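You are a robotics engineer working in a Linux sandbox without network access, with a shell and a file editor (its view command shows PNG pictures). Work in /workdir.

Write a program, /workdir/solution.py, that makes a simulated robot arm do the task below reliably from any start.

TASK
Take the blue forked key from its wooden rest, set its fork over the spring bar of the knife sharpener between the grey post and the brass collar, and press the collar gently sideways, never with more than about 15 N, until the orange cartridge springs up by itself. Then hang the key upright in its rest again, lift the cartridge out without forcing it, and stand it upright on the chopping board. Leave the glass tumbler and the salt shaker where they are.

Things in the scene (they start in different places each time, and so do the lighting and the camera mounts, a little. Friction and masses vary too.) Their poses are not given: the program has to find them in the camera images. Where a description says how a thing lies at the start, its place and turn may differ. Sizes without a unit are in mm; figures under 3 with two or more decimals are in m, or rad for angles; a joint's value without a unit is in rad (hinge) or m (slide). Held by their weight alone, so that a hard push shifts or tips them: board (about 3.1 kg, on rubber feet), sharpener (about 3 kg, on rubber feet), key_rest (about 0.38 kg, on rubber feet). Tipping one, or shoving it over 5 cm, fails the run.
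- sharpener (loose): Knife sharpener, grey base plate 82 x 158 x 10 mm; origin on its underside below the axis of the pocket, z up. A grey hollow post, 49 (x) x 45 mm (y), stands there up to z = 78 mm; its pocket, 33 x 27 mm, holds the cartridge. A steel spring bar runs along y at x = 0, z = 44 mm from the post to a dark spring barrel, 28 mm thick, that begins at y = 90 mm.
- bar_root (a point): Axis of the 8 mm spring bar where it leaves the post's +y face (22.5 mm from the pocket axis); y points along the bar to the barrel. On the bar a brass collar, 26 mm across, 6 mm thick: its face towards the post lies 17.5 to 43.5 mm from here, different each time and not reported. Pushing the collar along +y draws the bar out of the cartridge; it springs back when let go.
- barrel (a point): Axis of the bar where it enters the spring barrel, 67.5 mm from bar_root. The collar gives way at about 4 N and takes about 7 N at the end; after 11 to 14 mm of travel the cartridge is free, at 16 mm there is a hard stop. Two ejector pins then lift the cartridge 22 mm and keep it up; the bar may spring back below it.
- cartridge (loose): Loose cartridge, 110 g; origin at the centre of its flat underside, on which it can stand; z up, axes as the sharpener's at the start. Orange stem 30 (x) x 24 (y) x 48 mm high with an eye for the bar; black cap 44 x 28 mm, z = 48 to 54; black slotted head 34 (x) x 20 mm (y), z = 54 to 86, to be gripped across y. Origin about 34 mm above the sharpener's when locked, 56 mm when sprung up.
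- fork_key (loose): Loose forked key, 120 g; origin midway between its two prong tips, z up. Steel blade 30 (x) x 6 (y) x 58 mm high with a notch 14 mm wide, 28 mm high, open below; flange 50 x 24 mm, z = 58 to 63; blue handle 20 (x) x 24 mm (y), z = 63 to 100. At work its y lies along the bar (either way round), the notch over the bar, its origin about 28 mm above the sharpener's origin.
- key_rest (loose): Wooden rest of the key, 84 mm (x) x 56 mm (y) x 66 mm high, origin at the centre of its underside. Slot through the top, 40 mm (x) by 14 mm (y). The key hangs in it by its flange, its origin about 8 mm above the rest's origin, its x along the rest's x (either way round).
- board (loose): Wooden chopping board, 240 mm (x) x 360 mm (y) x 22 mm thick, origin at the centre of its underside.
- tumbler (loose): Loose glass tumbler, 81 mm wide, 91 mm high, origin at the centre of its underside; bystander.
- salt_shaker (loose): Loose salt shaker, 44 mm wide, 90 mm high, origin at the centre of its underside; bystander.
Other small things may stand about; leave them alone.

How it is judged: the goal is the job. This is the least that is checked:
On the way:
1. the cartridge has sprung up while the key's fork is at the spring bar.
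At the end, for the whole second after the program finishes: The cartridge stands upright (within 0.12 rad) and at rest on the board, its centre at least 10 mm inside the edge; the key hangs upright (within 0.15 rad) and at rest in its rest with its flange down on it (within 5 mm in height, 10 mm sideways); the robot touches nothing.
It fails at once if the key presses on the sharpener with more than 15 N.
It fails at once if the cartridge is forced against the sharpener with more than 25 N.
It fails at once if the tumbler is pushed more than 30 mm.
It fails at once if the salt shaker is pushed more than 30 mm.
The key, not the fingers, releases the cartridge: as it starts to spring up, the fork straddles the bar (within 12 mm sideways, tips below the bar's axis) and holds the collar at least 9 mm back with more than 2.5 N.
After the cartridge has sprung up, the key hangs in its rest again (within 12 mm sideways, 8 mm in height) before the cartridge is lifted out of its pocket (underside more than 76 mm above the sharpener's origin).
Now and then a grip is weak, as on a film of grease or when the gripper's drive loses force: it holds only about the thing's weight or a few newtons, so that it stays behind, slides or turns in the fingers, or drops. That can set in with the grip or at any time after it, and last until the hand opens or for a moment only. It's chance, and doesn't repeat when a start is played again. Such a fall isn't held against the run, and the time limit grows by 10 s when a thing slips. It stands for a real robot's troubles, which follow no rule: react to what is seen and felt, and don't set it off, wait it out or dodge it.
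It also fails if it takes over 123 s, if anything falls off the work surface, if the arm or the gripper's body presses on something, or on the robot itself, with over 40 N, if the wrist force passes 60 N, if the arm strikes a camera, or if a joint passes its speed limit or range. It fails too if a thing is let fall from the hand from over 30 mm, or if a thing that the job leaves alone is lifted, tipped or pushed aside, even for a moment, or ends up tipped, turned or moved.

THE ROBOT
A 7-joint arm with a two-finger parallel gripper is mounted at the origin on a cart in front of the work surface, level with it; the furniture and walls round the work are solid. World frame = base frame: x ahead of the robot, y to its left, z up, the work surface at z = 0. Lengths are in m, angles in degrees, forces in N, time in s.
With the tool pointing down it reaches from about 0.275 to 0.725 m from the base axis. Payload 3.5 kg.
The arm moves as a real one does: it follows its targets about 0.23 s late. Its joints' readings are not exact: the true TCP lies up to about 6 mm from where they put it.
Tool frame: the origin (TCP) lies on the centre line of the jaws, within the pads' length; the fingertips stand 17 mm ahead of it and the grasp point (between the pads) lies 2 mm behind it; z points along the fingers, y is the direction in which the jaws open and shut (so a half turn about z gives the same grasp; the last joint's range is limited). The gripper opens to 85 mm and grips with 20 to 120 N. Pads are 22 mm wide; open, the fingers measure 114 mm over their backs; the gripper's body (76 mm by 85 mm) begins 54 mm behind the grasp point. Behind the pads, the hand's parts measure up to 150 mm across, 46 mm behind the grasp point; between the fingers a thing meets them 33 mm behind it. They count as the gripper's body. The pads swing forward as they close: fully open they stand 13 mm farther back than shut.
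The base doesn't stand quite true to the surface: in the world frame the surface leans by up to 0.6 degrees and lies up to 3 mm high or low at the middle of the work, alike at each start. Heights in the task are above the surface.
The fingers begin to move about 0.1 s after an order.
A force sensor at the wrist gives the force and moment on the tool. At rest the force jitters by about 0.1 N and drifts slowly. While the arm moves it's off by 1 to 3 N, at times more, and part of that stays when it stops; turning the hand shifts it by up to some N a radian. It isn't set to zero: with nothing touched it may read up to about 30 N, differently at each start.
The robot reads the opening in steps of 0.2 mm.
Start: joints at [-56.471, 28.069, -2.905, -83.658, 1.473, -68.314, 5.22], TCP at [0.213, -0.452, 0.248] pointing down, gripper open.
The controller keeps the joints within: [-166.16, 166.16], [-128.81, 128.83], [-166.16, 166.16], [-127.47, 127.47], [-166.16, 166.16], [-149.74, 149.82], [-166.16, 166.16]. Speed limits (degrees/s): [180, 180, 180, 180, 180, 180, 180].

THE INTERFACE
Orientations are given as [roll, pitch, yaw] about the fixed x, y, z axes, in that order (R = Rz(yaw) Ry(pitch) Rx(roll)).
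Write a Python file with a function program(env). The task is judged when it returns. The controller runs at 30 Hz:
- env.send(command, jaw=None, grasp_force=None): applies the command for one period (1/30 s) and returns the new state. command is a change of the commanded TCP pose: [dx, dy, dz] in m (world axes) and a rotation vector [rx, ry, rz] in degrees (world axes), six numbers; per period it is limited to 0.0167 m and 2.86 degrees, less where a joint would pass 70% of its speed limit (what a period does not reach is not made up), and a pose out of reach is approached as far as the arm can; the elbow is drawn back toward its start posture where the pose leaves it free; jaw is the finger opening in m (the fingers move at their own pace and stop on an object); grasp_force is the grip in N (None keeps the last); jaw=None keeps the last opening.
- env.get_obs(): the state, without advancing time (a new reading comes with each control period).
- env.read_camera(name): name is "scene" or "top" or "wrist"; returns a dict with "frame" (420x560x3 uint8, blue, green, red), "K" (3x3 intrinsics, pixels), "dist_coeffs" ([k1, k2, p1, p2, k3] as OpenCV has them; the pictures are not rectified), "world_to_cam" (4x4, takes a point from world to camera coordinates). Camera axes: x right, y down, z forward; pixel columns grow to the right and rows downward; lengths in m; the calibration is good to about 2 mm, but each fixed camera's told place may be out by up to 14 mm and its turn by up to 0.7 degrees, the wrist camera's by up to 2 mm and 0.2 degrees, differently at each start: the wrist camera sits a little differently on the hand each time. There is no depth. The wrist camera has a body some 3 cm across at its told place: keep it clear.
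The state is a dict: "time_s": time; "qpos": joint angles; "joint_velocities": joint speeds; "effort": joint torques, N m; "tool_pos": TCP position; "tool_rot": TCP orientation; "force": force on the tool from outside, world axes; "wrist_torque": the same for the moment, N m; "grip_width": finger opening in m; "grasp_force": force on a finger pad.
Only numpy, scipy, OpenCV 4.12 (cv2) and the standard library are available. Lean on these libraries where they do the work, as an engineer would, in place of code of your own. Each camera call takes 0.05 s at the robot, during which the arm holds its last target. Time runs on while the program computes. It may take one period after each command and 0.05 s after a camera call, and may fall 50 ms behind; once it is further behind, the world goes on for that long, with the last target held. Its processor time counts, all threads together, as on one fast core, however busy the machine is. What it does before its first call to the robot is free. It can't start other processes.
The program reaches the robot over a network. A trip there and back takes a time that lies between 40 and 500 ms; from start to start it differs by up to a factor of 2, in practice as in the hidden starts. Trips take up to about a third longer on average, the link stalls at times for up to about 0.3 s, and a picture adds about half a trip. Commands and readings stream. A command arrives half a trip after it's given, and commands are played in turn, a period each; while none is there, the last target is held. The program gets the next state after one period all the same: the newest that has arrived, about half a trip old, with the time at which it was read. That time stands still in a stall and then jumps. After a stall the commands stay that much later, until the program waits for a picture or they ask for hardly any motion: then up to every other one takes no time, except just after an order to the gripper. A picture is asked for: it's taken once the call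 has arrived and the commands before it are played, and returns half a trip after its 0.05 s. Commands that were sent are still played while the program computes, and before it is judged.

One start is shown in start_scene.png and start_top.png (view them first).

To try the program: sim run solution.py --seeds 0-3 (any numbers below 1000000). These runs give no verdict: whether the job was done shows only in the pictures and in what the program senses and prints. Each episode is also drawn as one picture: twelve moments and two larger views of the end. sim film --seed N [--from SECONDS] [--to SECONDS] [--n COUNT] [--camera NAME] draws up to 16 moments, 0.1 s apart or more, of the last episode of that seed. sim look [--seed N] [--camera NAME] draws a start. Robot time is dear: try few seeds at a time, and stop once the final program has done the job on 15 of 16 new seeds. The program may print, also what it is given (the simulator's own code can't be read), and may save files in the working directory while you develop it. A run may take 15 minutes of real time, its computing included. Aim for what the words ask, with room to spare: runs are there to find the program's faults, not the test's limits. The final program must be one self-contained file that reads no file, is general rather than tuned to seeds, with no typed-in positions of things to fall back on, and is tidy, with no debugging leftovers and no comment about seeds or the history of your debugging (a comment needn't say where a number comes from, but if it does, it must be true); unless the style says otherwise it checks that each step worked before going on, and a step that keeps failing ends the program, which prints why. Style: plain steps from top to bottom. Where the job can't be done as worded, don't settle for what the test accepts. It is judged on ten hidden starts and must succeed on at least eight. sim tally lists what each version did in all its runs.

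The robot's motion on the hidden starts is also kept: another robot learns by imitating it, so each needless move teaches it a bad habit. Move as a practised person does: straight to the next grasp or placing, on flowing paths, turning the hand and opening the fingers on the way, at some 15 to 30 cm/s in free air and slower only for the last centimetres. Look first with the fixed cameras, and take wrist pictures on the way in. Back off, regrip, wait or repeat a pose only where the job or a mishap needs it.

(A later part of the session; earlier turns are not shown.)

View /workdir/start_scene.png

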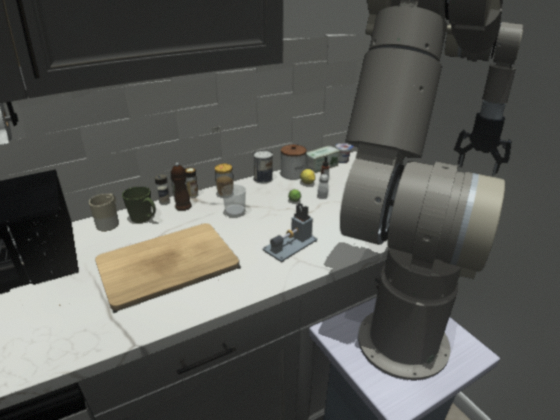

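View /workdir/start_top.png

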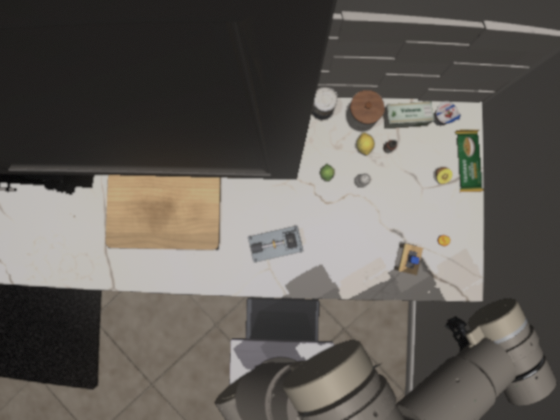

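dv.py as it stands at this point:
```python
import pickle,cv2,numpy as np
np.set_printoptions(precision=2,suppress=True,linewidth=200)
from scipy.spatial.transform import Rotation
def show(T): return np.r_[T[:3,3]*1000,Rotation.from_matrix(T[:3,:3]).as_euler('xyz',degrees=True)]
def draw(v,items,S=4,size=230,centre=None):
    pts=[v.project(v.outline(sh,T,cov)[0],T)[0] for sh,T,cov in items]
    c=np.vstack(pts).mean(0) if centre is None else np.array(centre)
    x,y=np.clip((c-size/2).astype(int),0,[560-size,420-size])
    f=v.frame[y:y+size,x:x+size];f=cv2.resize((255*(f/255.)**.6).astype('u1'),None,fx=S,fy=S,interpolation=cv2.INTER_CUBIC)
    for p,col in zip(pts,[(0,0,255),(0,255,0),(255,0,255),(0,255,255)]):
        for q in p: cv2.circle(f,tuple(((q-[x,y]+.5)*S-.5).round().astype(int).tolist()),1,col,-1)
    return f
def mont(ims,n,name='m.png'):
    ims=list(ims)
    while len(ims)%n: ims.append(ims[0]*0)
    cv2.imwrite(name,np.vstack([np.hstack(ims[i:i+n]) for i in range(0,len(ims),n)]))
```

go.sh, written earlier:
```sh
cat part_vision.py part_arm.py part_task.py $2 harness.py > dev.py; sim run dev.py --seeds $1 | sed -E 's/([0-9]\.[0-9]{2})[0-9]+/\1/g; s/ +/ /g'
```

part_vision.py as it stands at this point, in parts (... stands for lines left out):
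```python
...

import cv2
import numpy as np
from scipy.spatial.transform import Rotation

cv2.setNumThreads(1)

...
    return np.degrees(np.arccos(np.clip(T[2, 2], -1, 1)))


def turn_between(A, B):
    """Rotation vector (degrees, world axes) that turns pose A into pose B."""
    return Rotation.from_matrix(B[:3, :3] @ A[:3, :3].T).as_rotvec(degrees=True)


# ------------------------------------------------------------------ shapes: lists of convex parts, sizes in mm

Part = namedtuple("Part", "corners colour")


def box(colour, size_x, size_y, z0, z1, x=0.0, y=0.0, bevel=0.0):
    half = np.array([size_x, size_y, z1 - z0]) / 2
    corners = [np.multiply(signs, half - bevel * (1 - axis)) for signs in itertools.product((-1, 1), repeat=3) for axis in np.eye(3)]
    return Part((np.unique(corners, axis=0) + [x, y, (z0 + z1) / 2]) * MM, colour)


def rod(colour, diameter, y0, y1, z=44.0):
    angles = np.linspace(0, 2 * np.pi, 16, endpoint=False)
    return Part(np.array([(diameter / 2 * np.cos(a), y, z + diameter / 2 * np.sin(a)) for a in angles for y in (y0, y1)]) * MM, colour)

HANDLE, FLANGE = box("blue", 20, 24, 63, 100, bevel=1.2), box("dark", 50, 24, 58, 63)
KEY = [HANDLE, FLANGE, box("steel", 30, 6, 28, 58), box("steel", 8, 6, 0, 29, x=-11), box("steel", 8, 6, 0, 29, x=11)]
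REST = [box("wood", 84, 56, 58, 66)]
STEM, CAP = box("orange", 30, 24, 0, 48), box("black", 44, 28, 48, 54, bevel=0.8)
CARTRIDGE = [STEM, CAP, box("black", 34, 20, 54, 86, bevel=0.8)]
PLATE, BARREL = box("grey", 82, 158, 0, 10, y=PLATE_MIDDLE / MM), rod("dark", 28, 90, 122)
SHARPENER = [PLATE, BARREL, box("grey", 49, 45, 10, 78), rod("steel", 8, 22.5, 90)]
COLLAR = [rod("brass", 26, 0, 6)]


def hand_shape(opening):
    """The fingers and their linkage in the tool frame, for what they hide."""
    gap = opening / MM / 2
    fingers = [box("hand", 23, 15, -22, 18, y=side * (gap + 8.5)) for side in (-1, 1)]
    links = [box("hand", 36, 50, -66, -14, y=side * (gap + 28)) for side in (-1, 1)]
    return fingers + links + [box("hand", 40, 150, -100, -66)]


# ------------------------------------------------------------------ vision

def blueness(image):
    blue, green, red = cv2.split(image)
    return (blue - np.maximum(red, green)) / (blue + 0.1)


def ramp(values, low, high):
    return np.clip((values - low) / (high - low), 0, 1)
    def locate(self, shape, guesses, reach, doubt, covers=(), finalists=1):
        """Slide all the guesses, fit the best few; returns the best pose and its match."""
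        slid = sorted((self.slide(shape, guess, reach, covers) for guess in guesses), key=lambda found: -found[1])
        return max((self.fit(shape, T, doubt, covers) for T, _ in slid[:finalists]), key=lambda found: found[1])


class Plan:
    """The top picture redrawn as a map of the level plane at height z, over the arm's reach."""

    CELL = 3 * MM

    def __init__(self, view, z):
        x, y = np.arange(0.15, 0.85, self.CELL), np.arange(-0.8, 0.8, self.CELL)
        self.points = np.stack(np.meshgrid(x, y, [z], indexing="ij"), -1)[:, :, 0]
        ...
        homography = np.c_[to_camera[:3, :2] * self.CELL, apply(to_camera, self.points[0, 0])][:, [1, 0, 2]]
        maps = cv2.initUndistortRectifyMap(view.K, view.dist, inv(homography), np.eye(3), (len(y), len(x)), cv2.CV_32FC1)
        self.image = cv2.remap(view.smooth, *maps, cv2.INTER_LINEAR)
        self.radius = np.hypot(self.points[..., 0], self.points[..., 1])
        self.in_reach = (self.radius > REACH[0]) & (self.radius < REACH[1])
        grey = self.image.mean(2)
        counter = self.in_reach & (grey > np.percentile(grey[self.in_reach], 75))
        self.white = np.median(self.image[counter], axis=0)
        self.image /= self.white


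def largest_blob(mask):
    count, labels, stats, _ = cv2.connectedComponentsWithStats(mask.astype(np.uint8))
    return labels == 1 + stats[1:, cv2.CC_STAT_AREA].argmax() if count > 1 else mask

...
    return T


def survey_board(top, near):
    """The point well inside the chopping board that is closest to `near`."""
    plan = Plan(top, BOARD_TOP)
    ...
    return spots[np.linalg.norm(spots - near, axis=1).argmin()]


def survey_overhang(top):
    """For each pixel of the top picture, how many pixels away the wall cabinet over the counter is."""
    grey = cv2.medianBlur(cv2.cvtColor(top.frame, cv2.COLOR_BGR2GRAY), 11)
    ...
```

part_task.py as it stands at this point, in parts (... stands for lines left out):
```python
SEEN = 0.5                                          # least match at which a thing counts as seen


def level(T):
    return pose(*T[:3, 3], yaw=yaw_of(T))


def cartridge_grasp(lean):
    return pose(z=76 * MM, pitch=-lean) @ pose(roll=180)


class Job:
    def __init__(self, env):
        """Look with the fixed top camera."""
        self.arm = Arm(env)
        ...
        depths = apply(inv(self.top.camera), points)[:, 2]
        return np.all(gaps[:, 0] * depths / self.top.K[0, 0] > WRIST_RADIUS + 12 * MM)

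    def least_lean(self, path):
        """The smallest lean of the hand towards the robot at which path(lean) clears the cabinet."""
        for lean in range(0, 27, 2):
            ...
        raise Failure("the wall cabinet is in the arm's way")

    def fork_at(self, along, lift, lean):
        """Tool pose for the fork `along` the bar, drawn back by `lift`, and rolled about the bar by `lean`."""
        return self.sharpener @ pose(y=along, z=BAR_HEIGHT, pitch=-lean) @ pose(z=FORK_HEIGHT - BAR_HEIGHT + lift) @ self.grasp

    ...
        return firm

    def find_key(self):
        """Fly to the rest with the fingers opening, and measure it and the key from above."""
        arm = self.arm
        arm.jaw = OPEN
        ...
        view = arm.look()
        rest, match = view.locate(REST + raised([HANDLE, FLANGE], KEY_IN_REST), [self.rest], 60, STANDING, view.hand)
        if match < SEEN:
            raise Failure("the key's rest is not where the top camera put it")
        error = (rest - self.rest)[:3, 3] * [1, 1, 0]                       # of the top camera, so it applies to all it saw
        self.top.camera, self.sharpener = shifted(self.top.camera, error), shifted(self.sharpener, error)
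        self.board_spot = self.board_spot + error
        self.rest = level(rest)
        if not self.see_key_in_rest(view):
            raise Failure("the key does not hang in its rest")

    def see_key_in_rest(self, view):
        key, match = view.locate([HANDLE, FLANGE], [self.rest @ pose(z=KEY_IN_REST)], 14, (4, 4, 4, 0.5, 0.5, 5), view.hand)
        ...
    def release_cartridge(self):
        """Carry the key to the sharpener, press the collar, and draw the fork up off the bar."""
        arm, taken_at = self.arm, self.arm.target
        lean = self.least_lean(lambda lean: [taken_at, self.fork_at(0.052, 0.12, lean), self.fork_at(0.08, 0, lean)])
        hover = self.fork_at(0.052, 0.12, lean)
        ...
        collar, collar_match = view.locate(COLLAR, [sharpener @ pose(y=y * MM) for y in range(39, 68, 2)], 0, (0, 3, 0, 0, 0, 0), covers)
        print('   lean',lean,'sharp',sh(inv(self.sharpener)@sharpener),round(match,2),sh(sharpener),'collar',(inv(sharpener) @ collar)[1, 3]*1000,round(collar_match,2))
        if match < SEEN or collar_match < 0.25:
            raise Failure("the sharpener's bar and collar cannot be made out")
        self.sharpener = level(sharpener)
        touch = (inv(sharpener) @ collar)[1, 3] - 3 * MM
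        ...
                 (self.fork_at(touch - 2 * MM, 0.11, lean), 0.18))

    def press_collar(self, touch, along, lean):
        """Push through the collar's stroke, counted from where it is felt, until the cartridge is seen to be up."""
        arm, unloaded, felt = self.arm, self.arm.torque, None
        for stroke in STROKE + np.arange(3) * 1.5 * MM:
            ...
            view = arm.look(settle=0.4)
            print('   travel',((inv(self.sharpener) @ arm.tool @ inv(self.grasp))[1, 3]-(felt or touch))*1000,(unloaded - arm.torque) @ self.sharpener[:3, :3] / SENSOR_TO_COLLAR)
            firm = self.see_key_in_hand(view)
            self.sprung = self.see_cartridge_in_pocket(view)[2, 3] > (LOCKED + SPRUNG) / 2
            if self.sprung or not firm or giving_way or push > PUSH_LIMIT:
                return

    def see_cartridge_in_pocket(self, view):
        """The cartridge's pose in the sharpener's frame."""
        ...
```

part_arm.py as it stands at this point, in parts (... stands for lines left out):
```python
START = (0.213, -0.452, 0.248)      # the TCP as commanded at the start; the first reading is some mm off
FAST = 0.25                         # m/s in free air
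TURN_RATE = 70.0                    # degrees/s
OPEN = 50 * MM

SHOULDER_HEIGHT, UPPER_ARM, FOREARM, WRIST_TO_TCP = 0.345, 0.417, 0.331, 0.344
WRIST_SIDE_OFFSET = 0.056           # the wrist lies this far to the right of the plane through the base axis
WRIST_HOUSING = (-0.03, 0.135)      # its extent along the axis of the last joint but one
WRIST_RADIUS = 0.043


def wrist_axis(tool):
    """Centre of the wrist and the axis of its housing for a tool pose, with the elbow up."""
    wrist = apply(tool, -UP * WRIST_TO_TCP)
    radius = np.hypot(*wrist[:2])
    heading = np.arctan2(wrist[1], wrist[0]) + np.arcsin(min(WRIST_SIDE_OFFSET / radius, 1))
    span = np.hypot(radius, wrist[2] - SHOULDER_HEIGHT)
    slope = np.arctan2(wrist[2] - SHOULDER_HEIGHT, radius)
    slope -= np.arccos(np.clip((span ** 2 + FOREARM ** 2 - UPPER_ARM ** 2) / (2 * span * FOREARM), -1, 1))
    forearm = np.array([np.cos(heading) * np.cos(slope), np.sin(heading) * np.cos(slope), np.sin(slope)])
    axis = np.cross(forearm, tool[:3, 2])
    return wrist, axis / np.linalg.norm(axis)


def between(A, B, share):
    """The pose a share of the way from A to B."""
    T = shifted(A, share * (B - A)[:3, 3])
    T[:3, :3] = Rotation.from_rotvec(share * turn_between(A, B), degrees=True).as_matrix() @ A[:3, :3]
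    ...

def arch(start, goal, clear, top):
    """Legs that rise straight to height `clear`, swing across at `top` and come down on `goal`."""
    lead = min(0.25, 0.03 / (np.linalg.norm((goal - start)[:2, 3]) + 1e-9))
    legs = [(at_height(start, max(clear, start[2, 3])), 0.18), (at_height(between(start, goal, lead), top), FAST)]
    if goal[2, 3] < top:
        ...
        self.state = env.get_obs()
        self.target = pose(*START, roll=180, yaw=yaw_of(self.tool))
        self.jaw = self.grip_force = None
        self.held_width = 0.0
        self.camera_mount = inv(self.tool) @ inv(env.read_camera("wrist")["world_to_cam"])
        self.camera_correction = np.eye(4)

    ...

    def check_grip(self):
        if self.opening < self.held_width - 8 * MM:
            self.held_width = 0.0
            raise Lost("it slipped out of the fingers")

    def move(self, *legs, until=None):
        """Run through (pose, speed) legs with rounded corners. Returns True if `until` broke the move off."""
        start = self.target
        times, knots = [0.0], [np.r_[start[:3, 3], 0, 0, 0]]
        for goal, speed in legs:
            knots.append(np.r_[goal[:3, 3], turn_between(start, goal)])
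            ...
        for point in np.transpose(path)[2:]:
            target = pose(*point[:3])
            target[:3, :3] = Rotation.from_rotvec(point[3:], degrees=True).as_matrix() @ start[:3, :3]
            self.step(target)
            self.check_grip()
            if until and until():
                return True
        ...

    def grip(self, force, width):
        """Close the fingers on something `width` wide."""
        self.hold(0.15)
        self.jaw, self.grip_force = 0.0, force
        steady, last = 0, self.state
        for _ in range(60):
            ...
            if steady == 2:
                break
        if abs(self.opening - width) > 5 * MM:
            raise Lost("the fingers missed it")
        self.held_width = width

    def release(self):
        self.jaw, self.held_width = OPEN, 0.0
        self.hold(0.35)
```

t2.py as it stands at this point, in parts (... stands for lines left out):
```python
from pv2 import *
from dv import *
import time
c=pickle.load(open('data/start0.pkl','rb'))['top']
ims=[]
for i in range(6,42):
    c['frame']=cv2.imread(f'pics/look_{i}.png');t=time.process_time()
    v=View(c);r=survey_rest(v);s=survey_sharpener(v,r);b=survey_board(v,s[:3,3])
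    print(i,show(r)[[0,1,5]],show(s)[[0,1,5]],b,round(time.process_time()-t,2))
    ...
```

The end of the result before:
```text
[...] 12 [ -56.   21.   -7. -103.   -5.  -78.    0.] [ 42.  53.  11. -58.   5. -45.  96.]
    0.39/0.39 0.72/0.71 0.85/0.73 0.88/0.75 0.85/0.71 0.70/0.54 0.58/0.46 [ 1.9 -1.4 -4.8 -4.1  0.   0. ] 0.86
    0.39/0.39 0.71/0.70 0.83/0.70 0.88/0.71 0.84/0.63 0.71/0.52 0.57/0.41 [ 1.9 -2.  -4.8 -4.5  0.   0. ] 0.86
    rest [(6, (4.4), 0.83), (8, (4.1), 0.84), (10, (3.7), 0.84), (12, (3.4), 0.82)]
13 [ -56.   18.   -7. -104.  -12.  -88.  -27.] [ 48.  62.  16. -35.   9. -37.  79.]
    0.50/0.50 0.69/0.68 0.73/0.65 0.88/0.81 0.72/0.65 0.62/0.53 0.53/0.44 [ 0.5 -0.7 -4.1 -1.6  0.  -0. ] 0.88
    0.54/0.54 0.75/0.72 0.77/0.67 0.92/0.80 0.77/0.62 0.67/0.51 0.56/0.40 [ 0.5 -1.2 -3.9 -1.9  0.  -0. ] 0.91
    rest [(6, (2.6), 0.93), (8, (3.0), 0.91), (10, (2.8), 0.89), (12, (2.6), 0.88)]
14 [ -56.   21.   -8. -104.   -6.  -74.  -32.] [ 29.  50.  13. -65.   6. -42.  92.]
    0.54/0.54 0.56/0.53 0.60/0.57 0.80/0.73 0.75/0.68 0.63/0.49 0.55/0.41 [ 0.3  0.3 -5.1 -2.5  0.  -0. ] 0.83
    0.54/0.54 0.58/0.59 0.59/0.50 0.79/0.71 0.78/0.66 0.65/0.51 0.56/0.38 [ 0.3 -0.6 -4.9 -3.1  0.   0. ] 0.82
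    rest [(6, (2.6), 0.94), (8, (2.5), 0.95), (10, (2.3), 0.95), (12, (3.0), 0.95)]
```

```bash
cd /workdir; python3 - <<'E'
s=open('part_vision.py').read()
s='''"""Unlock a knife sharpener's cartridge with the forked key, hang the key up, and stand the cartridge on the board.

The top camera gives rough places. The wrist camera refines them on the way in, by fitting the known shapes of
the things to the edges in its pictures. Poses are 4 x 4 matrices; lengths are in m and angles in degrees.
The steps of the job are in do_job(), at the end.
"""
'''+s
s=s.replace('box("wood", 84, 56, 58, 66)','box("wood", 84, 56, 60, 66)')
s=s.replace('''def turn_between(A, B):''','''def level(T):
    return pose(*T[:3, 3], yaw=yaw_of(T))


def distance(A, B):
    """How far apart two poses are, seen from above."""
    return np.linalg.norm((A - B)[:2, 3])


def turn_between(A, B):''')
s=s.replace('''as_rotvec(degrees=True)


# ---''','''as_rotvec(degrees=True)


def turned(T, turn):
    """T turned on the spot by a rotation vector in world axes."""
    result = T.copy()
    result[:3, :3] = Rotation.from_rotvec(turn, degrees=True).as_matrix() @ T[:3, :3]
    return result


def between(A, B, share):
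    return turned(shifted(A, share * (B - A)[:3, 3]), share * turn_between(A, B))


# ---''',1)
s=s.replace('''STEM, CAP = box("orange", 30, 24, 0, 48), box("black", 44, 28, 48, 54, bevel=0.8)
CARTRIDGE = [STEM, CAP, box("black", 34, 20, 54, 86, bevel=0.8)]''','''STEM, CAP, HEAD = box("orange", 30, 24, 0, 48), box("black", 44, 28, 48, 54, bevel=0.8), box("black", 34, 20, 54, 86, bevel=0.8)
CARTRIDGE = [STEM, CAP, HEAD]''')
s=s.replace('''def hand_shape(opening):
    """The fingers and their linkage in the tool frame, for what they hide."""''','''def inside(shape, T, points, margin):
    """Does any of the world points lie within `margin` of the bounds of a part?"""
    local = apply(inv(T), points)
    return any(np.all((local > part.corners.min(0) - margin) & (local < part.corners.max(0) + margin), axis=-1).any() for part in shape)


def hand_shape(opening):
    """The fingers and their linkage in the tool frame."""''')
s=s.replace('''    return fingers + links + [box("hand", 40, 150, -100, -66)]
''','''    return fingers + links + [box("hand", 40, 150, -100, -66)]


def hand_bulk(opening):
    """Points that fill the whole hand in the tool frame, with its body, the wrist and the camera."""
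    parts = hand_shape(opening)[:4] + [box("hand", 78, 86, -260, -56), box("hand", 36, 36, -143, -107, x=74, y=8)]
    grids = [np.meshgrid(*(np.linspace(low, high, int((high - low) / 0.012) + 2) for low, high in zip(part.corners.min(0), part.corners.max(0))))
             for part in parts]
    return np.vstack([np.stack(grid, -1).reshape(-1, 3) for grid in grids])
''')
s=s.replace('''for T, _ in slid[:finalists]), key=lambda found: found[1])
''','''for T, _ in slid[:finalists]), key=lambda found: found[1])

    def patches(self, part, z):
        """Where, at height z, there are patches of a part's colour and of about its size."""
        mask = cv2.morphologyEx((self.colours[part.colour] > 0.6).astype(np.uint8), cv2.MORPH_OPEN, np.ones((3, 3)))
        _, _, stats, centres = cv2.connectedComponentsWithStats(mask)
        areas = stats[:, cv2.CC_STAT_AREA] * ((self.camera[2, 3] - z) / self.K[0, 0] / MM) ** 2
        return [centre for centre, area in zip(centres[1:], areas[1:]) if 100 < area < 4000]
''')
a=s.index('def survey_board');b=s.index('def survey_overhang')
s=s[:a]+'''def survey_board(top):
    """Pose and shape of as much of the chopping board as the top camera sees."""
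    plan = Plan(top, BOARD_TOP)
    blue, _, red = cv2.split(plan.image)
    wood = ((red > 1.3 * blue) & (red > 0.25)).astype(np.uint8)
    wood = largest_blob(cv2.morphologyEx(wood, cv2.MORPH_OPEN, np.ones((7, 7))))
    centre, size, yaw = cv2.minAreaRect((plan.points[wood][:, :2] / MM).astype(np.float32)) if wood.any() else (0, (0, 0), 0)
    if min(size) < 120 or max(size) > 420:
        raise Failure("the chopping board cannot be made out in the top picture")
    return pose(*np.multiply(centre, MM), yaw=yaw), [box("wood", *size, 0, BOARD_TOP / MM)]


'''+s[b:]
s=s.replace('''        self.radius = np.hypot(self.points[..., 0], self.points[..., 1])
        self.in_reach = (self.radius > REACH[0]) & (self.radius < REACH[1])''','''        radius = np.hypot(self.points[..., 0], self.points[..., 1])
        self.in_reach = (radius > REACH[0]) & (radius < REACH[1])''')
s=s.replace('''        self.white = np.median(self.image[counter], axis=0)
        self.image /= self.white''','''        self.image /= np.median(self.image[counter], axis=0)''')
s=s.replace('''over the arm's reach."""''','''its colours relative to the counter's."""''')
s=s.replace('''        count, labels''','''        count, labels''')
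open('part_vision.py','w').write(s)

s=open('part_arm.py').read()
a=s.index('SHOULDER_HEIGHT,');b=s.index('def arch')
s=s[:a]+'''SHOULDER_HEIGHT, UPPER_ARM, FOREARM, WRIST_TO_TCP = 0.345, 0.417, 0.331, 0.344
ELBOW_OFFSET, WRIST_OFFSET = 0.020, 0.076           # sideways steps of the links
WRIST_HOUSING, WRIST_RADIUS = (-0.03, 0.135), 0.043     # the housing's ends along the sixth joint's axis


def posture(tool):
    """For a tool pose with the elbow up: the elbow's bend and the three wrist angles, the wrist's centre, its housing's axis."""
    wrist = apply(tool, -UP * WRIST_TO_TCP)
    axis = np.cross(UP, wrist) / np.hypot(*wrist[:2])
    for _ in range(3):
        x, y, z = wrist + WRIST_OFFSET * axis - UP * SHOULDER_HEIGHT
        out = np.hypot(x, y)
        bend = np.arccos(np.clip((out ** 2 + z ** 2 - UPPER_ARM ** 2 - FOREARM ** 2) / (2 * UPPER_ARM * FOREARM), -1, 1))
        shoulder = np.arctan2(out, z) - np.arctan2(FOREARM * np.sin(bend), UPPER_ARM + FOREARM * np.cos(bend))
        forearm = Rotation.from_euler("ZY", [np.arctan2(y, x) - ELBOW_OFFSET / out, shoulder + bend]).as_matrix()
        angles = Rotation.from_matrix(forearm.T @ tool[:3, :3] * [-1, -1, 1]).as_euler("ZYZ")
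        axis = forearm @ [-np.sin(angles[0]), np.cos(angles[0]), 0]
    return np.degrees([bend, *angles]), wrist, axis


'''+s[b:]
s=s.replace("(np.linalg.norm((goal - start)[:2, 3]) + 1e-9)","(distance(start, goal) + 1e-9)")
a=s.index('        start = self.target\n');b=s.index('            self.step(target)\n')
s=s[:a]+'''        poses, times = [self.target], [0.0]
        for goal, speed in legs:
            way, turn = np.linalg.norm((goal - poses[-1])[:3, 3]), np.linalg.norm(turn_between(poses[-1], goal))
            poses.append(goal)
            times.append(times[-1] + max(way / speed, turn / TURN_RATE, 1e-6))
        poses = np.array(poses)
        clock = np.clip(np.arange(-8 * PERIOD, times[-1] + 10 * PERIOD, PERIOD), 0, times[-1])
        places = make_interp_spline(times, poses[:, :3, 3], k=1)(clock)
        turns = Slerp(times, Rotation.from_matrix(poses[:, :3, :3]))(clock)
        window = np.hanning(11)
        for first in range(len(clock) - len(window) + 1):
            near = slice(first, first + len(window))
            target = pose(*np.average(places[near], 0, window))
            target[:3, :3] = turns[near].mean(window).as_matrix()
'''+s[b:]
s=s.replace("self.hold(0.15)\n        self.jaw, self.grip_force = 0.0, force","self.hold(0.25)\n        self.jaw, self.grip_force = 0.0, force")
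s=s.replace('''    def release(self):
        self.jaw, self.held_width = OPEN, 0.0
''','''    def feel_down(self, goal, speed):
        """Move slowly until something resists; returns whether it did."""
        free = self.force
        if not self.move((goal, speed), until=lambda: (self.force - free)[2] > 3):
            return False
        self.step(at_height(self.target, self.tool[2, 3] + 0.5 * MM))
        return True

    def release(self):
        self.jaw, self.held_width = self.held_width + FINGER_ROOM, 0.0
''')
s=s.replace("OPEN = 50 * MM","FINGER_ROOM = 30 * MM               # how much wider than a thing the fingers open")
s=s.replace('''            self.held_width = 0.0
            raise Lost''','''            self.jaw, self.held_width = self.held_width + FINGER_ROOM, 0.0
            raise Lost''')
s=s.replace('''            raise Lost("the fingers missed it")''','''            self.jaw = width + FINGER_ROOM
            self.hold(0.35)
            raise Lost("the fingers missed it")''')
open('part_arm.py','w').write(s)
s=open('part_vision.py').read()
s=s.replace("from scipy.spatial.transform import Rotation\n","from scipy.interpolate import make_interp_spline\nfrom scipy.spatial.transform import Rotation, Slerp\n")
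open('part_vision.py','w').write(s)
E
cat > part_task.py <<'E'


# ------------------------------------------------------------------ the job

TRIES = 5
SEEN = 0.5                                          # least match at which a thing counts as seen
STANDING = (10, 10, 6, 0.2, 0.2, 5)                 # doubt about the pose of a thing that stands on the counter
HIGH = 0.24                                         # TCP height at which a carried thing passes over everything

KEY_GRASP = pose(z=87 * MM, roll=180, yaw=-90)      # across the key's x, which keeps the fingers clear of the cartridge
KEY_GRIP, CARTRIDGE_GRIP = 70, 25                   # N
FORK_HEIGHT, BAR_HEIGHT = 30 * MM, 44 * MM
STROKE = 16.8 * MM                                  # as commanded; the arm yields about 2 mm of it
PUSH_LIMIT = 9.5                                    # N
SENSOR_TO_COLLAR = 0.26                             # the wrist moment over this lever gives the push, more cleanly than the force


def cartridge_grasp(lean):
    return pose(z=76 * MM, pitch=-lean) @ pose(roll=180)


class Job:
    """What is known about the scene, and the steps of the job."""

    def __init__(self, env):
        self.arm = Arm(env)
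        self.top = View(env.read_camera("top"))
        self.rest = survey_rest(self.top)
        self.sharpener = survey_sharpener(self.top, self.rest)
        self.board, self.board_shape = survey_board(self.top)
        self.overhang = survey_overhang(self.top)
        self.key_seat = None        # where the key hangs
        self.stand = None           # where the cartridge is to stand
        self.grasp = None           # the tool's pose in the frame of the thing in the hand
        self.fallen = None          # the pose of a thing that has dropped out of the hand
        self.sprung = False

    # -------------------------------------------------------------- where the arm can go

    def reachable(self, *tools):
        """Can the arm pass through these tool poses, inside its joint ranges and clear of the wall cabinet?"""
        postures = [posture(between(A, B, share)) for A, B in zip(tools, tools[1:]) for share in np.linspace(0, 1, 7)]
        angles, wrists, axes = map(np.array, zip(*postures))
        if np.any((angles < [15, -140, 15, -155]) | (angles > [122, 140, 135, 155])) or np.abs(np.diff(angles, axis=0)).max() > 90:
            return False
        if wrists[:, 1].min() < START[1] - 0.06:
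            return False
        ends = np.vstack([wrists + apply(pose(yaw=swivel), axes) * along for along in WRIST_HOUSING for swivel in (-7, 7)])
        pixels = self.top.project(ends)[0][:, None].astype(np.float32)
        gaps = cv2.remap(self.overhang, pixels, None, cv2.INTER_NEAREST, borderMode=cv2.BORDER_REPLICATE)[:, 0]
        return np.all(gaps * apply(inv(self.top.camera), ends)[:, 2] / self.top.K[0, 0] > WRIST_RADIUS + 12 * MM)

    def least_lean(self, path):
        """The smallest lean of the hand towards the robot at which the tool poses path(lean) are reachable."""
        for lean in range(0, 27, 2):
            if self.reachable(*path(lean)):
                return lean
        raise Failure("the arm cannot get there past the wall cabinet")

    def route(self, start, goal):
        """Legs from any tool pose to any other, high over the things; None if there is no way."""
        up, over = at_height(start, HIGH), at_height(goal, HIGH)
        x, y, _ = (up + over)[:3, 3] / 2
        vias = [pose(0.9 * x, 0.9 * y, HIGH, roll=180, yaw=yaw) for yaw in range(-180, 180, 45)]
        vias.sort(key=lambda via: np.linalg.norm(turn_between(up, via)) + np.linalg.norm(turn_between(via, over)))
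        for tools in [[up, over, goal]] + [[up, via, over, goal] for via in vias]:
            if self.reachable(*tools):
                return [(tool, 0.2) for tool in tools]
        return None

    def travel(self, goal):
        legs = self.route(self.arm.target, goal)
        if legs is None:
            raise Failure("the arm has no way to where it must go")
        self.arm.move(*legs)

    # -------------------------------------------------------------- what the wrist camera sees

    def see_key_in_rest(self, view):
        key, match = view.locate([HANDLE, FLANGE], [self.rest @ pose(z=KEY_IN_REST)], 14, (4, 4, 4, 0.5, 0.5, 5), view.hand)
        if match < 0.65 or np.abs(apply(inv(self.rest), key[:3, 3]) - UP * KEY_IN_REST).max() > 7 * MM:
            return False
        self.key_seat = level(key)
        return True

    def see_cartridge_in_pocket(self, view):
        """The cartridge's pose, or None if it is not in its pocket."""
        guesses = [self.sharpener @ pose(z=z) for z in (LOCKED, SPRUNG)]
        cartridge, match = view.locate(CARTRIDGE, guesses, 16, (3, 3, 3, 2, 2, 3), view.hand + [(SHARPENER, self.sharpener)], 2)
        return cartridge if match > SEEN and distance(cartridge, self.sharpener) < 10 * MM else None

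    def see_in_hand(self, view, shape, may_have_turned=False):
        """Measure how a thing sits between the pads; returns whether it is still as it was last seen."""
        def score(T):
            return (view.match(shape[:2], T, view.hand) + view.match(shape, T, view.hand)) / 2

        def find(slides, turns, turn_doubt):
            guesses = [view.tool @ pose(z=slide * MM, pitch=turn) @ inv(self.grasp) for slide in slides for turn in turns]
            return view.locate(shape, guesses, 16, (3, 3, 3, *np.abs(self.grasp[:3, 1]) * turn_doubt), view.hand, 3)[0]

        straight, askew = find((0, -6, 6, 12, 18, 24), [0], 0), find((0, 8, 16), range(-32, 33, 8), 4)
        thing = askew if score(askew) > score(straight) + (0 if may_have_turned else 0.06) else straight
        if score(thing) < 0.4:
            raise Failure("the thing in the hand cannot be made out")
        off_centre = apply(inv(view.tool) @ thing, UP * 0.06)[1]
        if shape is KEY and thing is straight:      # the fingers centre the key, so this is the wrist camera's error
            self.arm.camera_correction = pose(y=-off_centre) @ self.arm.camera_correction
            view.camera = view.tool @ self.arm.camera_correction @ self.arm.camera_mount
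        before, self.grasp = self.grasp, inv(thing) @ view.tool @ pose(y=off_centre)
        return thing is straight and np.linalg.norm((self.grasp - before)[:3, 3]) < 6 * MM

    # -------------------------------------------------------------- the key

    def above_rest(self):
        return at_height(self.rest @ pose(y=0.015) @ KEY_GRASP, 0.17)

    def find_key(self):
        """Fly to the rest with the fingers opening, and measure it and the key from above."""
        arm = self.arm
        arm.jaw = 20 * MM + FINGER_ROOM
        arm.move((self.above_rest(), FAST))
        view = arm.look()
        rest, match = view.locate(REST + raised([HANDLE, FLANGE], KEY_IN_REST), [self.rest], 60, STANDING, view.hand)
        if match < SEEN:
            raise Failure("the key's rest is not where the top camera put it")
        error = (rest - self.rest)[:3, 3] * [1, 1, 0]       # of the top camera, so it applies to all that it saw
        self.top.camera, self.sharpener, self.board = (shifted(T, error) for T in (self.top.camera, self.sharpener, self.board))
        self.rest = level(rest)
        if not self.see_key_in_rest(view):
            raise Failure("the key does not hang in its rest")

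    def take_key(self):
        self.grasp = KEY_GRASP
        grip = self.key_seat @ KEY_GRASP
        self.arm.move((shifted(grip, UP * 0.03), 0.15), (grip, 0.08))
        self.arm.grip(KEY_GRIP, 20 * MM)

    def fork_at(self, along, lift, lean):
        """Tool pose for the fork `along` the bar, drawn back by `lift`, and rolled about the bar by `lean`."""
        return self.sharpener @ pose(y=along, z=BAR_HEIGHT, pitch=-lean) @ pose(z=FORK_HEIGHT - BAR_HEIGHT + lift) @ self.grasp

    def release_cartridge(self):
        """Carry the key to the sharpener, press the collar, and bring the key back over its rest."""
        arm, taken_at = self.arm, self.arm.target
        lean = self.least_lean(lambda lean: [taken_at, self.fork_at(0.052, 0.12, lean), self.fork_at(0.08, 0, lean)])
        hover = self.fork_at(0.052, 0.12, lean)
        arm.move(*arch(taken_at, hover, 0.175, hover[2, 3]))

        view = arm.look()
        if self.see_in_hand(view, KEY) and arm.state["grasp_force"] > KEY_GRIP / 2:
            self.key_seat = level(taken_at @ inv(self.grasp))
            touch = self.see_collar(view) - 3 * MM
            along = touch - 5 * MM
            arm.move((self.fork_at(along, 0.07, lean), 0.15), (self.fork_at(along, 0.03, lean), 0.12), (self.fork_at(along, 0, lean), 0.06))
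            self.press_collar(touch, along, lean)
            way_out = [(self.fork_at(touch - 2 * MM, lift, lean), speed) for lift, speed in ((0, 0.05), (0.03, 0.1), (0.11, 0.18))]
        else:
            print("The grip on the key is not sound: hanging it up to take it anew.")
            way_out = [(arm.target, FAST)]
        top = (pose(z=0.17) @ self.grasp)[2, 3]
        arm.move(*way_out, *arch(way_out[-1][0], shifted(self.key_seat @ self.grasp, UP * 0.09), top - 0.025, top))

    def see_collar(self, view):
        """Measure the sharpener; returns how far along the bar the collar's face is."""
        covers = view.hand + [(KEY, view.tool @ inv(self.grasp))]
        sharpener, match = view.locate(SHARPENER + raised([CAP], LOCKED), [self.sharpener], 24, STANDING, covers)
        guesses = [sharpener @ pose(y=y * MM) for y in range(39, 68, 2)]
        collar, collar_match = view.locate(COLLAR, guesses, 0, (0, 3, 0, 0, 0, 0), covers, 2)
        if match < SEEN or collar_match < 0.25:
            raise Failure("the sharpener's bar and collar cannot be made out")
        self.sharpener = level(sharpener)
        return (inv(sharpener) @ collar)[1, 3]

    def press_collar(self, touch, along, lean):
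        """Push through the collar's stroke, counted from where it is felt, until the cartridge is seen to be up."""
        arm = self.arm
        arm.hold(0.2)
        unloaded, felt = arm.torque, None
        for stroke in STROKE + np.arange(3) * 1.5 * MM:
            while True:
                push = (unloaded - arm.torque) @ self.sharpener[:3, 0] / SENSOR_TO_COLLAR
                reached = (inv(self.sharpener) @ arm.tool @ inv(self.grasp))[1, 3]
                if felt is None and push > 2 and reached > touch - 3 * MM:
                    felt = min(reached, touch + 2.5 * MM)
                left = (touch if felt is None else felt) + stroke - along
                giving_way = push < 1.5 and reached > touch + 5 * MM
                if left <= 0 or push > PUSH_LIMIT or giving_way:
                    break
                along += np.clip(2 * left, 0.003, 0.015) * PERIOD
                arm.step(self.fork_at(along, 0, lean))
            view = arm.look(settle=0.4)
            sound = self.see_in_hand(view, KEY, may_have_turned=giving_way)
            cartridge = self.see_cartridge_in_pocket(view)
            self.sprung = cartridge is not None and (cartridge - self.sharpener)[2, 3] > (LOCKED + SPRUNG) / 2
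            if self.sprung or not sound or giving_way or push > PUSH_LIMIT:
                break
        if not self.sprung:
            print("The cartridge has not sprung up.")

    def hang_key(self):
        """From above the rest: lower the key into the slot, let go, and see that it hangs."""
        arm = self.arm
        sound = self.see_in_hand(arm.look(settle=0), KEY, may_have_turned=tilt_of(self.grasp) < 179)
        if sound and np.allclose(self.grasp, KEY_GRASP, atol=6 * MM):
            seat = self.key_seat @ self.grasp
            arm.move((shifted(seat, UP * 0.07), 0.1), (shifted(seat, UP * 8 * MM), 0.1), (shifted(seat, UP * 0.5 * MM), 0.03))
            arm.hold(0.2)
            arm.release()
            if not self.see_key_in_rest(arm.look(settle=0)):
                arm.move((arm.target @ pose(z=-0.05), 0.12))
                self.look_for_key()
            elif not self.sprung:
                arm.move((self.key_seat @ KEY_GRASP, 0.05))
        else:
            self.feel_key_into_rest()
            arm.release()
            arm.move((arm.target @ pose(z=-0.05), 0.12))
            self.look_for_key()

    def feel_key_into_rest(self):
        """Hang a key that sits askew or low in the fingers: by sight to the slot, then by touch."""
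        arm = self.arm
        arm.move((shifted(self.key_seat @ self.grasp, UP * 0.08), 0.08))
        view = arm.look(settle=0.5)
        rest, match = view.locate(REST, [self.rest], 12, (4, 4, 2, 0.2, 0.2, 1), view.hand + [(KEY, view.tool @ inv(self.grasp))])
        centre = (rest if match > SEEN else self.rest)[:3, 3]
        slot = shifted(self.key_seat, (centre - self.key_seat[:3, 3]) * [1, 1, 0])
        for miss in (0, 4 * MM, -4 * MM):
            seat = slot @ pose(y=miss) @ self.grasp
            arm.move((shifted(seat, UP * 0.068), 0.04), (shifted(seat, UP * 0.063), 0.02))
            arm.hold(0.3)
            if not arm.feel_down(shifted(seat, UP * 0.05), 0.005):
                arm.move((shifted(seat, UP * 5 * MM), 0.05))
                arm.hold(0.3)
                arm.feel_down(shifted(seat, -UP * 6 * MM), 0.004)
                return
            arm.move((shifted(seat, UP * 0.068), 0.04))
        raise Failure("the key does not go into its slot")

    # -------------------------------------------------------------- the cartridge

    def choose_stand(self):
        """The place well inside the board that is nearest to the sharpener."""
        room = np.maximum(self.board_shape[0].corners.max(0) - 0.085, 0)
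        x, y, _ = apply(self.board, np.clip(apply(inv(self.board), self.sharpener[:3, 3]), -room, room))
        return pose(x, y, self.sharpener[2, 3] + BOARD_TOP, yaw=yaw_of(self.sharpener))

    def take_cartridge(self):
        """Turn the hand on the way to the cartridge, draw it straight up, and carry it over the board."""
        arm = self.arm
        lifted, over = self.sharpener @ pose(z=0.11), shifted(self.choose_stand(), UP * 0.09)
        lean = self.least_lean(lambda lean: [self.above_rest(), lifted @ cartridge_grasp(lean)])
        lean = max(lean, self.least_lean(lambda lean: [over @ cartridge_grasp(lean), self.choose_stand() @ cartridge_grasp(lean)]))
        self.grasp = cartridge_grasp(lean)
        hover = self.sharpener @ pose(z=SPRUNG) @ self.grasp @ pose(x=-0.01, z=-0.06)
        arm.jaw = 20 * MM + FINGER_ROOM
        arm.move(*arch(arm.target, hover, 0.14, hover[2, 3]))

        view = arm.look()
        cartridge = self.see_cartridge_in_pocket(view)
        if cartridge is None:
            raise Lost("it is not in its pocket")
        sharpener, match = view.locate(SHARPENER, [self.sharpener], 10, STANDING, view.hand + [(CARTRIDGE, cartridge)])
        if match < SEEN or (cartridge - sharpener)[2, 3] < (LOCKED + SPRUNG) / 2:
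            raise Failure("the cartridge is not seen to stand free in its pocket")
        self.sharpener = level(sharpener)
        self.stand = self.choose_stand()
        grip = self.sharpener @ pose(z=SPRUNG) @ self.grasp
        out = shifted(grip, UP * 0.025)
        legs = self.swing_past_cabinet(arch(out, shifted(self.stand @ self.grasp, UP * 0.03), 0.17, 0.185))
        arm.move((grip @ pose(z=-0.028), 0.12), (grip, 0.08))
        arm.grip(CARTRIDGE_GRIP, 20 * MM)
        arm.move((out, 0.06), *legs)

    def swing_past_cabinet(self, legs):
        """An arch, its crossing bowed towards the robot as far as the cabinet demands."""
        start, end = legs[1][0], legs[2][0]
        for bow in np.arange(0, 0.16, 0.015):
            tools = [shifted(between(start, end, share), [-bow * depth, 0, 0]) for share, depth in ((0, 0.4), (0.2, 1), (0.6, 0.6), (1, 0))]
            if self.reachable(*tools):
                return legs[:1] + [(tool, FAST) for tool in tools] + legs[3:]
        raise Failure("the wall cabinet is in the way to the board")

    def stand_cartridge(self):
        """From above the board: lower the cartridge until the board is felt, let go, and see that it stands."""
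        arm, as_taken = self.arm, self.grasp
        if self.see_in_hand(arm.look(settle=0), CARTRIDGE) and self.fallen is None:
            self.grasp = as_taken
        seat = self.stand @ self.grasp
        arm.move((shifted(seat, UP * 0.02), 0.06), (shifted(seat, UP * (2 if self.grasp is as_taken else 5) * MM), 0.06))
        if not arm.feel_down(shifted(seat, -UP * 0.015), 0.0035):
            raise Failure("the board is not felt under the cartridge")
        arm.release()
        arm.move((arm.target @ pose(z=-0.06), 0.15))
        view = arm.look()
        cartridge, match = view.locate(CARTRIDGE, [self.stand], 20, (4, 4, 3, 3, 3, 4), view.hand)
        if match < 0.6 or not self.stands_on_board(cartridge):
            raise Lost("it does not stand where it was put")
        self.fallen = cartridge

    def stands_on_board(self, cartridge):
        above = at_height(cartridge, BOARD_TOP / 2)[:3, 3]
        corners = above + 0.025 * np.array([(1, 0, 0), (-1, 0, 0), (0, 1, 0), (0, -1, 0)])
        return tilt_of(cartridge) < 12 and all(inside(self.board_shape, self.board, corner, 0) for corner in corners)

    # -------------------------------------------------------------- after a slip

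    def look_for_key(self):
        """Is the key back in its rest? If not, find where it lies."""
        self.fallen = None
        if distance(self.arm.tool, self.rest) < 0.09:
            self.arm.jaw = 20 * MM + FINGER_ROOM
            self.go_above(self.above_rest())
            if self.see_key_in_rest(self.arm.look()):
                return
        self.fallen = self.search(KEY, [(HANDLE, (90, 80, 65, 45, 25, 0))])

    def look_for_cartridge(self):
        """Find where the cartridge is; `fallen` is None if that is its pocket."""
        self.fallen = self.search(CARTRIDGE, [(STEM, (90, 80, 60)), (HEAD, (0,))])
        if distance(self.fallen, self.sharpener) < 10 * MM and tilt_of(self.fallen) < 12:
            self.fallen = None

    def go_above(self, goal):
        """Straight there if it is near and turned alike, else high over the things."""
        if distance(self.arm.target, goal) < 0.1 and np.linalg.norm(turn_between(self.arm.target, goal)) < 30:
            self.arm.move((at_height(self.arm.target, max(self.arm.target[2, 3], goal[2, 3])), 0.15), (goal, 0.15))
        else:
            self.travel(goal)

    def search(self, shape, marks):
        """Look down on the places where a dropped thing may be; marks are (coloured part, likely tilts) pairs."""
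        arm, lost_at = self.arm, self.arm.tool
        arm.jaw = 85 * MM
        for place, yaw in ((lost_at, np.clip(yaw_of(lost_at), -110, 30)), (self.sharpener @ pose(y=PLATE_MIDDLE), 0),
                           (self.rest, -60), (self.choose_stand(), 0)):
            def viewpoint(lean):
                return pose(*place[:2, 3], pitch=-lean) @ pose(z=HIGH, roll=180, yaw=yaw) @ pose(x=-0.02)
            self.go_above(viewpoint(self.least_lean(lambda lean: [viewpoint(lean)] * 2)))
            thing, match = self.see_fallen(arm.look(settle=0.5), shape, marks, lost_at)
            if match > 0.55:
                return thing
        raise Failure("the dropped thing is nowhere to be seen")

    def see_fallen(self, view, shape, marks, lost_at):
        """Try every way of lying round the patches of the thing's colour; returns the best pose and its match."""
        covers = view.hand + [(SHARPENER[1:], self.sharpener), (REST, self.rest)]
        corners = np.vstack([part.corners for part in shape])
        found = [(lost_at, 0.0)]
        if shape is CARTRIDGE and (cartridge := self.see_cartridge_in_pocket(view)) is not None:
            found.append((cartridge, view.match(shape, cartridge, covers)))
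        for part, tilts in marks:
            pixels = sorted(view.patches(part, 0.03), key=lambda pixel: np.linalg.norm(view.on_plane(pixel, 0.03)[0, :2] - lost_at[:2, 3]))
            for pixel in pixels[:3]:
                floor = self.floor_at(view.on_plane(pixel, 0.02)[0])
                guesses = []
                for tilt, spin, yaw in itertools.product(tilts, (0, 90), range(0, 360, 12)):
                    T = pose(roll=tilt, yaw=yaw) @ pose(yaw=spin)
                    middle = apply(T, part.corners.mean(0))
                    guesses.append(shifted(T, view.on_plane(pixel, floor + middle[2] - apply(T, corners)[:, 2].min())[0] - middle))
                T = view.locate(shape, guesses, 6, (3, 3, 3, 6, 6, 6), covers, 8)[0]
                found.append(view.fit(shape, T, (3, 3, 3, 6, 6, 6), covers))
                if found[-1][1] > 0.75:
                    return found[-1]
        return max(found, key=lambda one: one[1])

    def floor_at(self, point):
        """Height of what there is to lie on at a point."""
        for shape, T in ((self.board_shape, self.board), ([PLATE], self.sharpener)):
            if inside(shape, T, [point[0], point[1], T[2, 3] + 5 * MM], 0):
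                return self.sharpener[2, 3] + shape[0].corners[:, 2].max()
        return self.sharpener[2, 3]

    def pick_up(self, shape, part, goals, force):
        """Grip a fallen thing by `part`, at a slant that lets the hand turn it upright, and carry it over one of the goals."""
        arm, thing = self.arm, self.fallen
        grip, width, goal = self.plan_pick_up(shape, part, goals)
        self.grasp = inv(thing) @ grip
        arm.jaw = width + 20 * MM
        self.travel(grip @ pose(z=-0.07))
        view = arm.look(settle=0.5)
        closer, match = view.locate(shape, [thing], 16, (3, 3, 3, 4, 4, 4), view.hand + [(SHARPENER[1:], self.sharpener)])
        if match > SEEN:
            shift = apply(closer, part.corners.mean(0)) - apply(thing, part.corners.mean(0))
            grip = turned(shifted(grip, shift * [1, 1, 0]), UP * turn_between(thing, closer)[2])
        arm.move((grip @ pose(z=-0.03), 0.08), (grip @ pose(z=-5 * MM), 0.04))
        arm.feel_down(grip, 0.006)
        arm.grip(force, width)
        arm.move((shifted(arm.target, UP * 0.03), 0.05))
        self.travel(shifted(goal @ self.grasp, UP * 0.09))
        return goal

    def plan_pick_up(self, shape, part, goals):
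        """The least slanted grip that the hand has room for, both where the thing lies and at a goal."""
        obstacles = [(SHARPENER + [rod("brass", 26, 40, 72)], self.sharpener), ([box("wood", 84, 56, 0, 66)], self.rest),
                     (self.board_shape, at_height(self.board, self.sharpener[2, 3])),
                     (raised(CARTRIDGE, SPRUNG), self.sharpener) if shape is KEY else (KEY, self.key_seat)]

        def has_room(tool, bulk):
            points = apply(tool, bulk)
            return points[:, 2].min() > self.sharpener[2, 3] + 3 * MM and not any(inside(*obstacle, points, 3 * MM) for obstacle in obstacles)

        grips = [(self.fallen @ pose(z=part.corners[:, 2].max() - 0.013, roll=180, yaw=yaw) @ pose(pitch=slant), slant, yaw)
                 for yaw in (-90, 90, 0, 180) for slant in range(-70, 71, 10)]
        grips = [(max(180 - tilt_of(grip) + 10, abs(slant)), grip, yaw) for grip, slant, yaw in grips if abs(grip[2, 1]) < 0.5]
        for cost, centred, yaw in sorted(grips, key=lambda grip: grip[0]):
            width = np.ptp(part.corners[:, 1 if yaw % 180 == 0 else 0])
            bulk = hand_bulk(width + 20 * MM)
            grip = next((grip for grip in (shifted(centred, UP * rise * MM) for rise in range(0, 17, 2)) if has_room(grip, bulk)), None)
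            if cost > 70 or grip is None or not has_room(grip @ pose(z=-0.04), bulk) or not self.reachable(grip @ pose(z=-0.07), grip):
                continue
            grasp = inv(self.fallen) @ grip
            for goal in sorted(goals, key=lambda goal: np.linalg.norm(turn_between(grip, goal @ grasp))):
                seat = goal @ grasp
                if (has_room(seat @ pose(z=-5 * MM), hand_bulk(width + FINGER_ROOM)) and self.reachable(seat, seat @ pose(z=-0.06))
                        and self.route(grip, seat) and self.route(self.arm.target, grip @ pose(z=-0.07))):
                    return grip, width, goal
        raise Failure("the dropped thing lies where the hand cannot take it and turn it upright")

    def pick_up_key(self):
        goal = self.pick_up(KEY, HANDLE, [self.key_seat, self.key_seat @ pose(yaw=180)], 50)
        self.grasp = inv(self.key_seat) @ goal @ self.grasp         # the key is the same either way round

    def pick_up_cartridge(self):
        self.stand = self.pick_up(CARTRIDGE, HEAD, [self.choose_stand() @ pose(yaw=yaw) for yaw in range(0, 360, 30)], CARTRIDGE_GRIP)


def do_job(env):
    job = Job(env)
    job.find_key()

    for _ in range(TRIES):
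        try:
            if job.fallen is None:
                job.take_key()
                job.release_cartridge()
            else:
                job.pick_up_key()
            job.hang_key()
        except Lost as why:
            print(f"Looking for the key: {why}.")
            job.look_for_key()
        if job.sprung and job.fallen is None:
            break
    else:
        raise Failure("the key could not be hung up again" if job.sprung else "the cartridge could not be released")
    print("The cartridge has sprung up and the key hangs in its rest.")

    for _ in range(TRIES):
        try:
            if job.fallen is None:
                job.take_cartridge()
            else:
                job.pick_up_cartridge()
            job.stand_cartridge()
        except Lost as why:
            print(f"Looking for the cartridge: {why}.")
            job.look_for_cartridge()
        if job.fallen is not None and job.stands_on_board(job.fallen):
            break
    else:
        raise Failure("the cartridge could not be stood on the board")
    print("The cartridge stands on the board.")


def program(env):
    try:
        do_job(env)
    except Failure as why:
        print(f"Stopped: {why}.")
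E
cat > trace.py <<'E'


sh=lambda T:np.r_[T[:3,3]*1000,Rotation.from_matrix(T[:3,:3]).as_euler('xyz',degrees=True)].round(1)
np.set_printoptions(precision=1,suppress=True,linewidth=200)
def _wrap(name,fmt):
    f=getattr(Job,name)
    def g(self,*a,**k):
        before=self.grasp
        r=f(self,*a,**k);print(f"  [{self.arm.state['time_s']:.1f}]",name,fmt(self,r,a,before));return r
    setattr(Job,name,g)
_l=View.locate
def _loc(self,*a,**k):
    r=_l(self,*a,**k);Q.append(round(r[1],2));return r
Q=[];View.locate=_loc
_wrap('see_in_hand',lambda s,r,a,b:(bool(r),sh(b@inv(s.grasp)),Q[-2:]))
_wrap('see_collar',lambda s,r,a,b:(round(float(r)*1000,1),sh(s.sharpener),Q[-2:]))
_wrap('see_key_in_rest',lambda s,r,a,b:(r,sh(inv(s.rest)@s.key_seat),Q[-1]))
_wrap('see_cartridge_in_pocket',lambda s,r,a,b:(None if r is None else sh(inv(s.sharpener)@r),Q[-1]))
_wrap('least_lean',lambda s,r,a,b:r)
_wrap('see_fallen',lambda s,r,a,b:(sh(r[0]),round(r[1],2)))
_wrap('plan_pick_up',lambda s,r,a,b:(sh(r[0]),r[1],sh(r[2]@inv(s.fallen)@r[0])))
_wrap('stand_cartridge',lambda s,r,a,b:(sh(inv(s.stand)@s.fallen),Q[-1]))
E
sed -i "s/s\/ +\/ \/g'/s\/ +\/ \/g; s\/array\/\/g; s\/np.float64\/\/g'/; s/part_task.py \$2/part_task.py trace.py \$2/" go.sh
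cat part_vision.py part_arm.py part_task.py > solution.py
cat > t.py <<'E'
from solution import *
from dv import *
import an,time
c=pickle.load(open('data/start0.pkl','rb'))['top']
for i in range(6,66):
    c['frame']=cv2.imread(f'pics/look_{i}.png');v=View(c)
    try:b,s=survey_board(v);print(i,(b[:2,3]*1000).round(),sorted((s[0].corners.max(0)[:2]*2000).round().tolist()),end='; ')
    except Failure as e:print(i,e)
print()
log,pics=pickle.load(open('data/run9.pkl','rb'))
t=time.process_time()
for c,o,j in log[::60]:
    a,w,ax=posture(pose(*o['tool_pos'],*o['tool_rot']));W,A=an.housing(o['qpos']);print(a,o['qpos'],ax,A,(w-W)*1000)
E
python3 t.py
```

```text
6 [440. 429.] [233.0, 356.0]; 7 [470. 298.] [233.0, 355.0]; 8 [450. 258.] [229.0, 350.0]; 9 [461. 408.] [229.0, 349.0]; 10 [529. 313.] [199.0, 359.0]; 11 [455. 374.] [233.0, 354.0]; 12 [458. 343.] [232.0, 350.0]; 13 [489. 420.] [239.0, 366.0]; 14 [457. 416.] [235.0, 360.0]; 15 [453. 240.] [232.0, 349.0]; 16 [455. 365.] [227.0, 348.0]; 17 [429. 304.] [234.0, 354.0]; 18 [486. 428.] [230.0, 350.0]; 19 [506. 351.] [231.0, 351.0]; 20 [435. 374.] [235.0, 355.0]; 21 [458. 420.] [237.0, 357.0]; 22 [477. 212.] [232.0, 349.0]; 23 [492. 392.] [236.0, 359.0]; 24 [464. 307.] [228.0, 346.0]; 25 [477. 344.] [227.0, 345.0]; 26 [486. 358.] [232.0, 354.0]; 27 [432. 403.] [229.0, 350.0]; 28 [468. 289.] [234.0, 351.0]; 29 [476. 288.] [231.0, 351.0]; 30 [471. 255.] [235.0, 355.0]; 31 [484. 341.] [232.0, 352.0]; 32 [512. 376.] [230.0, 349.0]; 33 [480. 415.] [229.0, 350.0]; 34 [449. 419.] [235.0, 358.0]; 35 [480. 291.] [230.0, 349.0]; 36 [497. 280.] [228.0, 349.0]; 37 [461. 404.] [234.0, 356.0]; 38 [447. 394.] [234.0, 355.0]; 39 [454. 328.] [231.0, 348.0]; 40 [465. 436.] [236.0, 355.0]; 41 [455. 457.] [233.0, 354.0]; 42 [451. 342.] [235.0, 354.0]; 43 [448. 418.] [233.0, 355.0]; 44 [459. 445.] [235.0, 356.0]; 45 [467. 435.] [234.0, 350.0]; 46 [468. 280.] [233.0, 352.0]; 47 [435. 403.] [232.0, 354.0]; 48 [430. 372.] [231.0, 351.0]; 49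 [459. 400.] [235.0, 354.0]; 50 [459. 344.] [231.0, 350.0]; 51 [444. 361.] [233.0, 353.0]; 52 [459. 417.] [237.0, 357.0]; 53 [460. 245.] [234.0, 354.0]; 54 [443. 460.] [231.0, 350.0]; 55 [463. 366.] [232.0, 351.0]; 56 [462. 440.] [228.0, 351.0]; 57 [469. 253.] [237.0, 354.0]; 58 [516. 317.] [231.0, 352.0]; 59 [502. 264.] [230.0, 347.0]; 60 [463. 459.] [231.0, 352.0]; 61 [451. 380.] [235.0, 359.0]; 62 [465. 362.] [231.0, 350.0]; 63 [428. 234.] [231.0, 351.0]; 64 [473. 358.] [230.0, 351.0]; 65 [442. 399.] [234.0, 356.0]; 
[85.14  0.12 68.05  6.39] [-56.47  28.07  -2.8  -84.03   1.53 -68.31   5.22] [0.85 0.52 0.  ] [0.86 0.51 0.  ] [ 0.02 -0.01 -0.1 ]
[56.47  0.   73.09 39.58] [-35.03  47.98   7.12 -59.9   -5.54 -72.42  42.75] [0.53 0.85 0.  ] [0.48 0.88 0.  ] [ 0.02 -0.   -0.1 ]
[54.23 -0.08 67.66 39.16] [-36.01  55.08   8.62 -58.66  -7.77 -66.69  43.33] [ 0.53  0.85 -0.  ] [ 0.47  0.88 -0.  ] [ 0.02  0.   -0.1 ]
[80.93  2.24 57.95 78.06] [-16.31  32.1   -2.5  -79.86   3.89 -58.31  76.86] [0.32 0.95 0.04] [0.34 0.94 0.04] [ 0.04 -0.   -0.1 ]
[83.1   2.76 44.59 77.02] [-18.21  42.76  -0.92 -82.66   3.66 -44.81  76.36] [0.35 0.94 0.04] [0.36 0.93 0.04] [ 0.04  0.   -0.1 ]
[84.56  2.17 43.67 79.5 ] [-15.78  42.27  -1.25 -83.96   3.4  -43.95  78.59] [0.31 0.95 0.03] [0.32 0.95 0.03] [ 0.04  0.   -0.1 ]
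[80.24  2.42 56.4  77.34] [-18.44  33.47  -0.68 -79.95   2.89 -56.55  77.  ] [0.34 0.94 0.04] [0.34 0.94 0.04] [ 0.04 -0.   -0.1 ]
[51.47 -0.   72.9  39.1 ] [-37.2   51.83  11.42 -57.22  -9.43 -71.75  44.15] [ 0.53  0.85 -0.  ] [ 0.46  0.89 -0.  ] [ 0.02  0.   -0.1 ]
[60.16 -0.06 68.66 23.62] [-34.95  43.45  11.24 -65.58  -8.56 -67.67  28.82] [ 0.49  0.87 -0.  ] [ 0.41  0.91 -0.01] [ 0.03 -0.   -0.1 ]
[ 78.65   4.52  47.1  -18.82] [-28.37  39.76   9.39 -83.44  -4.02 -45.68 -12.6 ] [0.42 0.9  0.07] [0.32 0.94 0.05] [ 0.04  0.   -0.1 ]
[90.61  1.26 45.88 -5.09] [-11.35  31.03   0.87 -91.04   0.6  -45.84  -4.56] [0.2  0.98 0.02] [0.19 0.98 0.02] [ 0.04  0.   -0.1 ]
[104.66 -14.23  34.21  52.69] [ 41.71  36.54  -9.7  -99.66  -3.67 -35.05  43.81] [-0.7   0.69 -0.17] [-0.59  0.79 -0.14] [ 0.03  0.01 -0.11]
[106.43 -16.2   29.6   54.96] [ 42.78  40.42 -11.39 -99.99  -1.05 -31.03  42.15] [-0.73  0.66 -0.17] [-0.57  0.81 -0.14] [ 0.03  0.01 -0.11]
```

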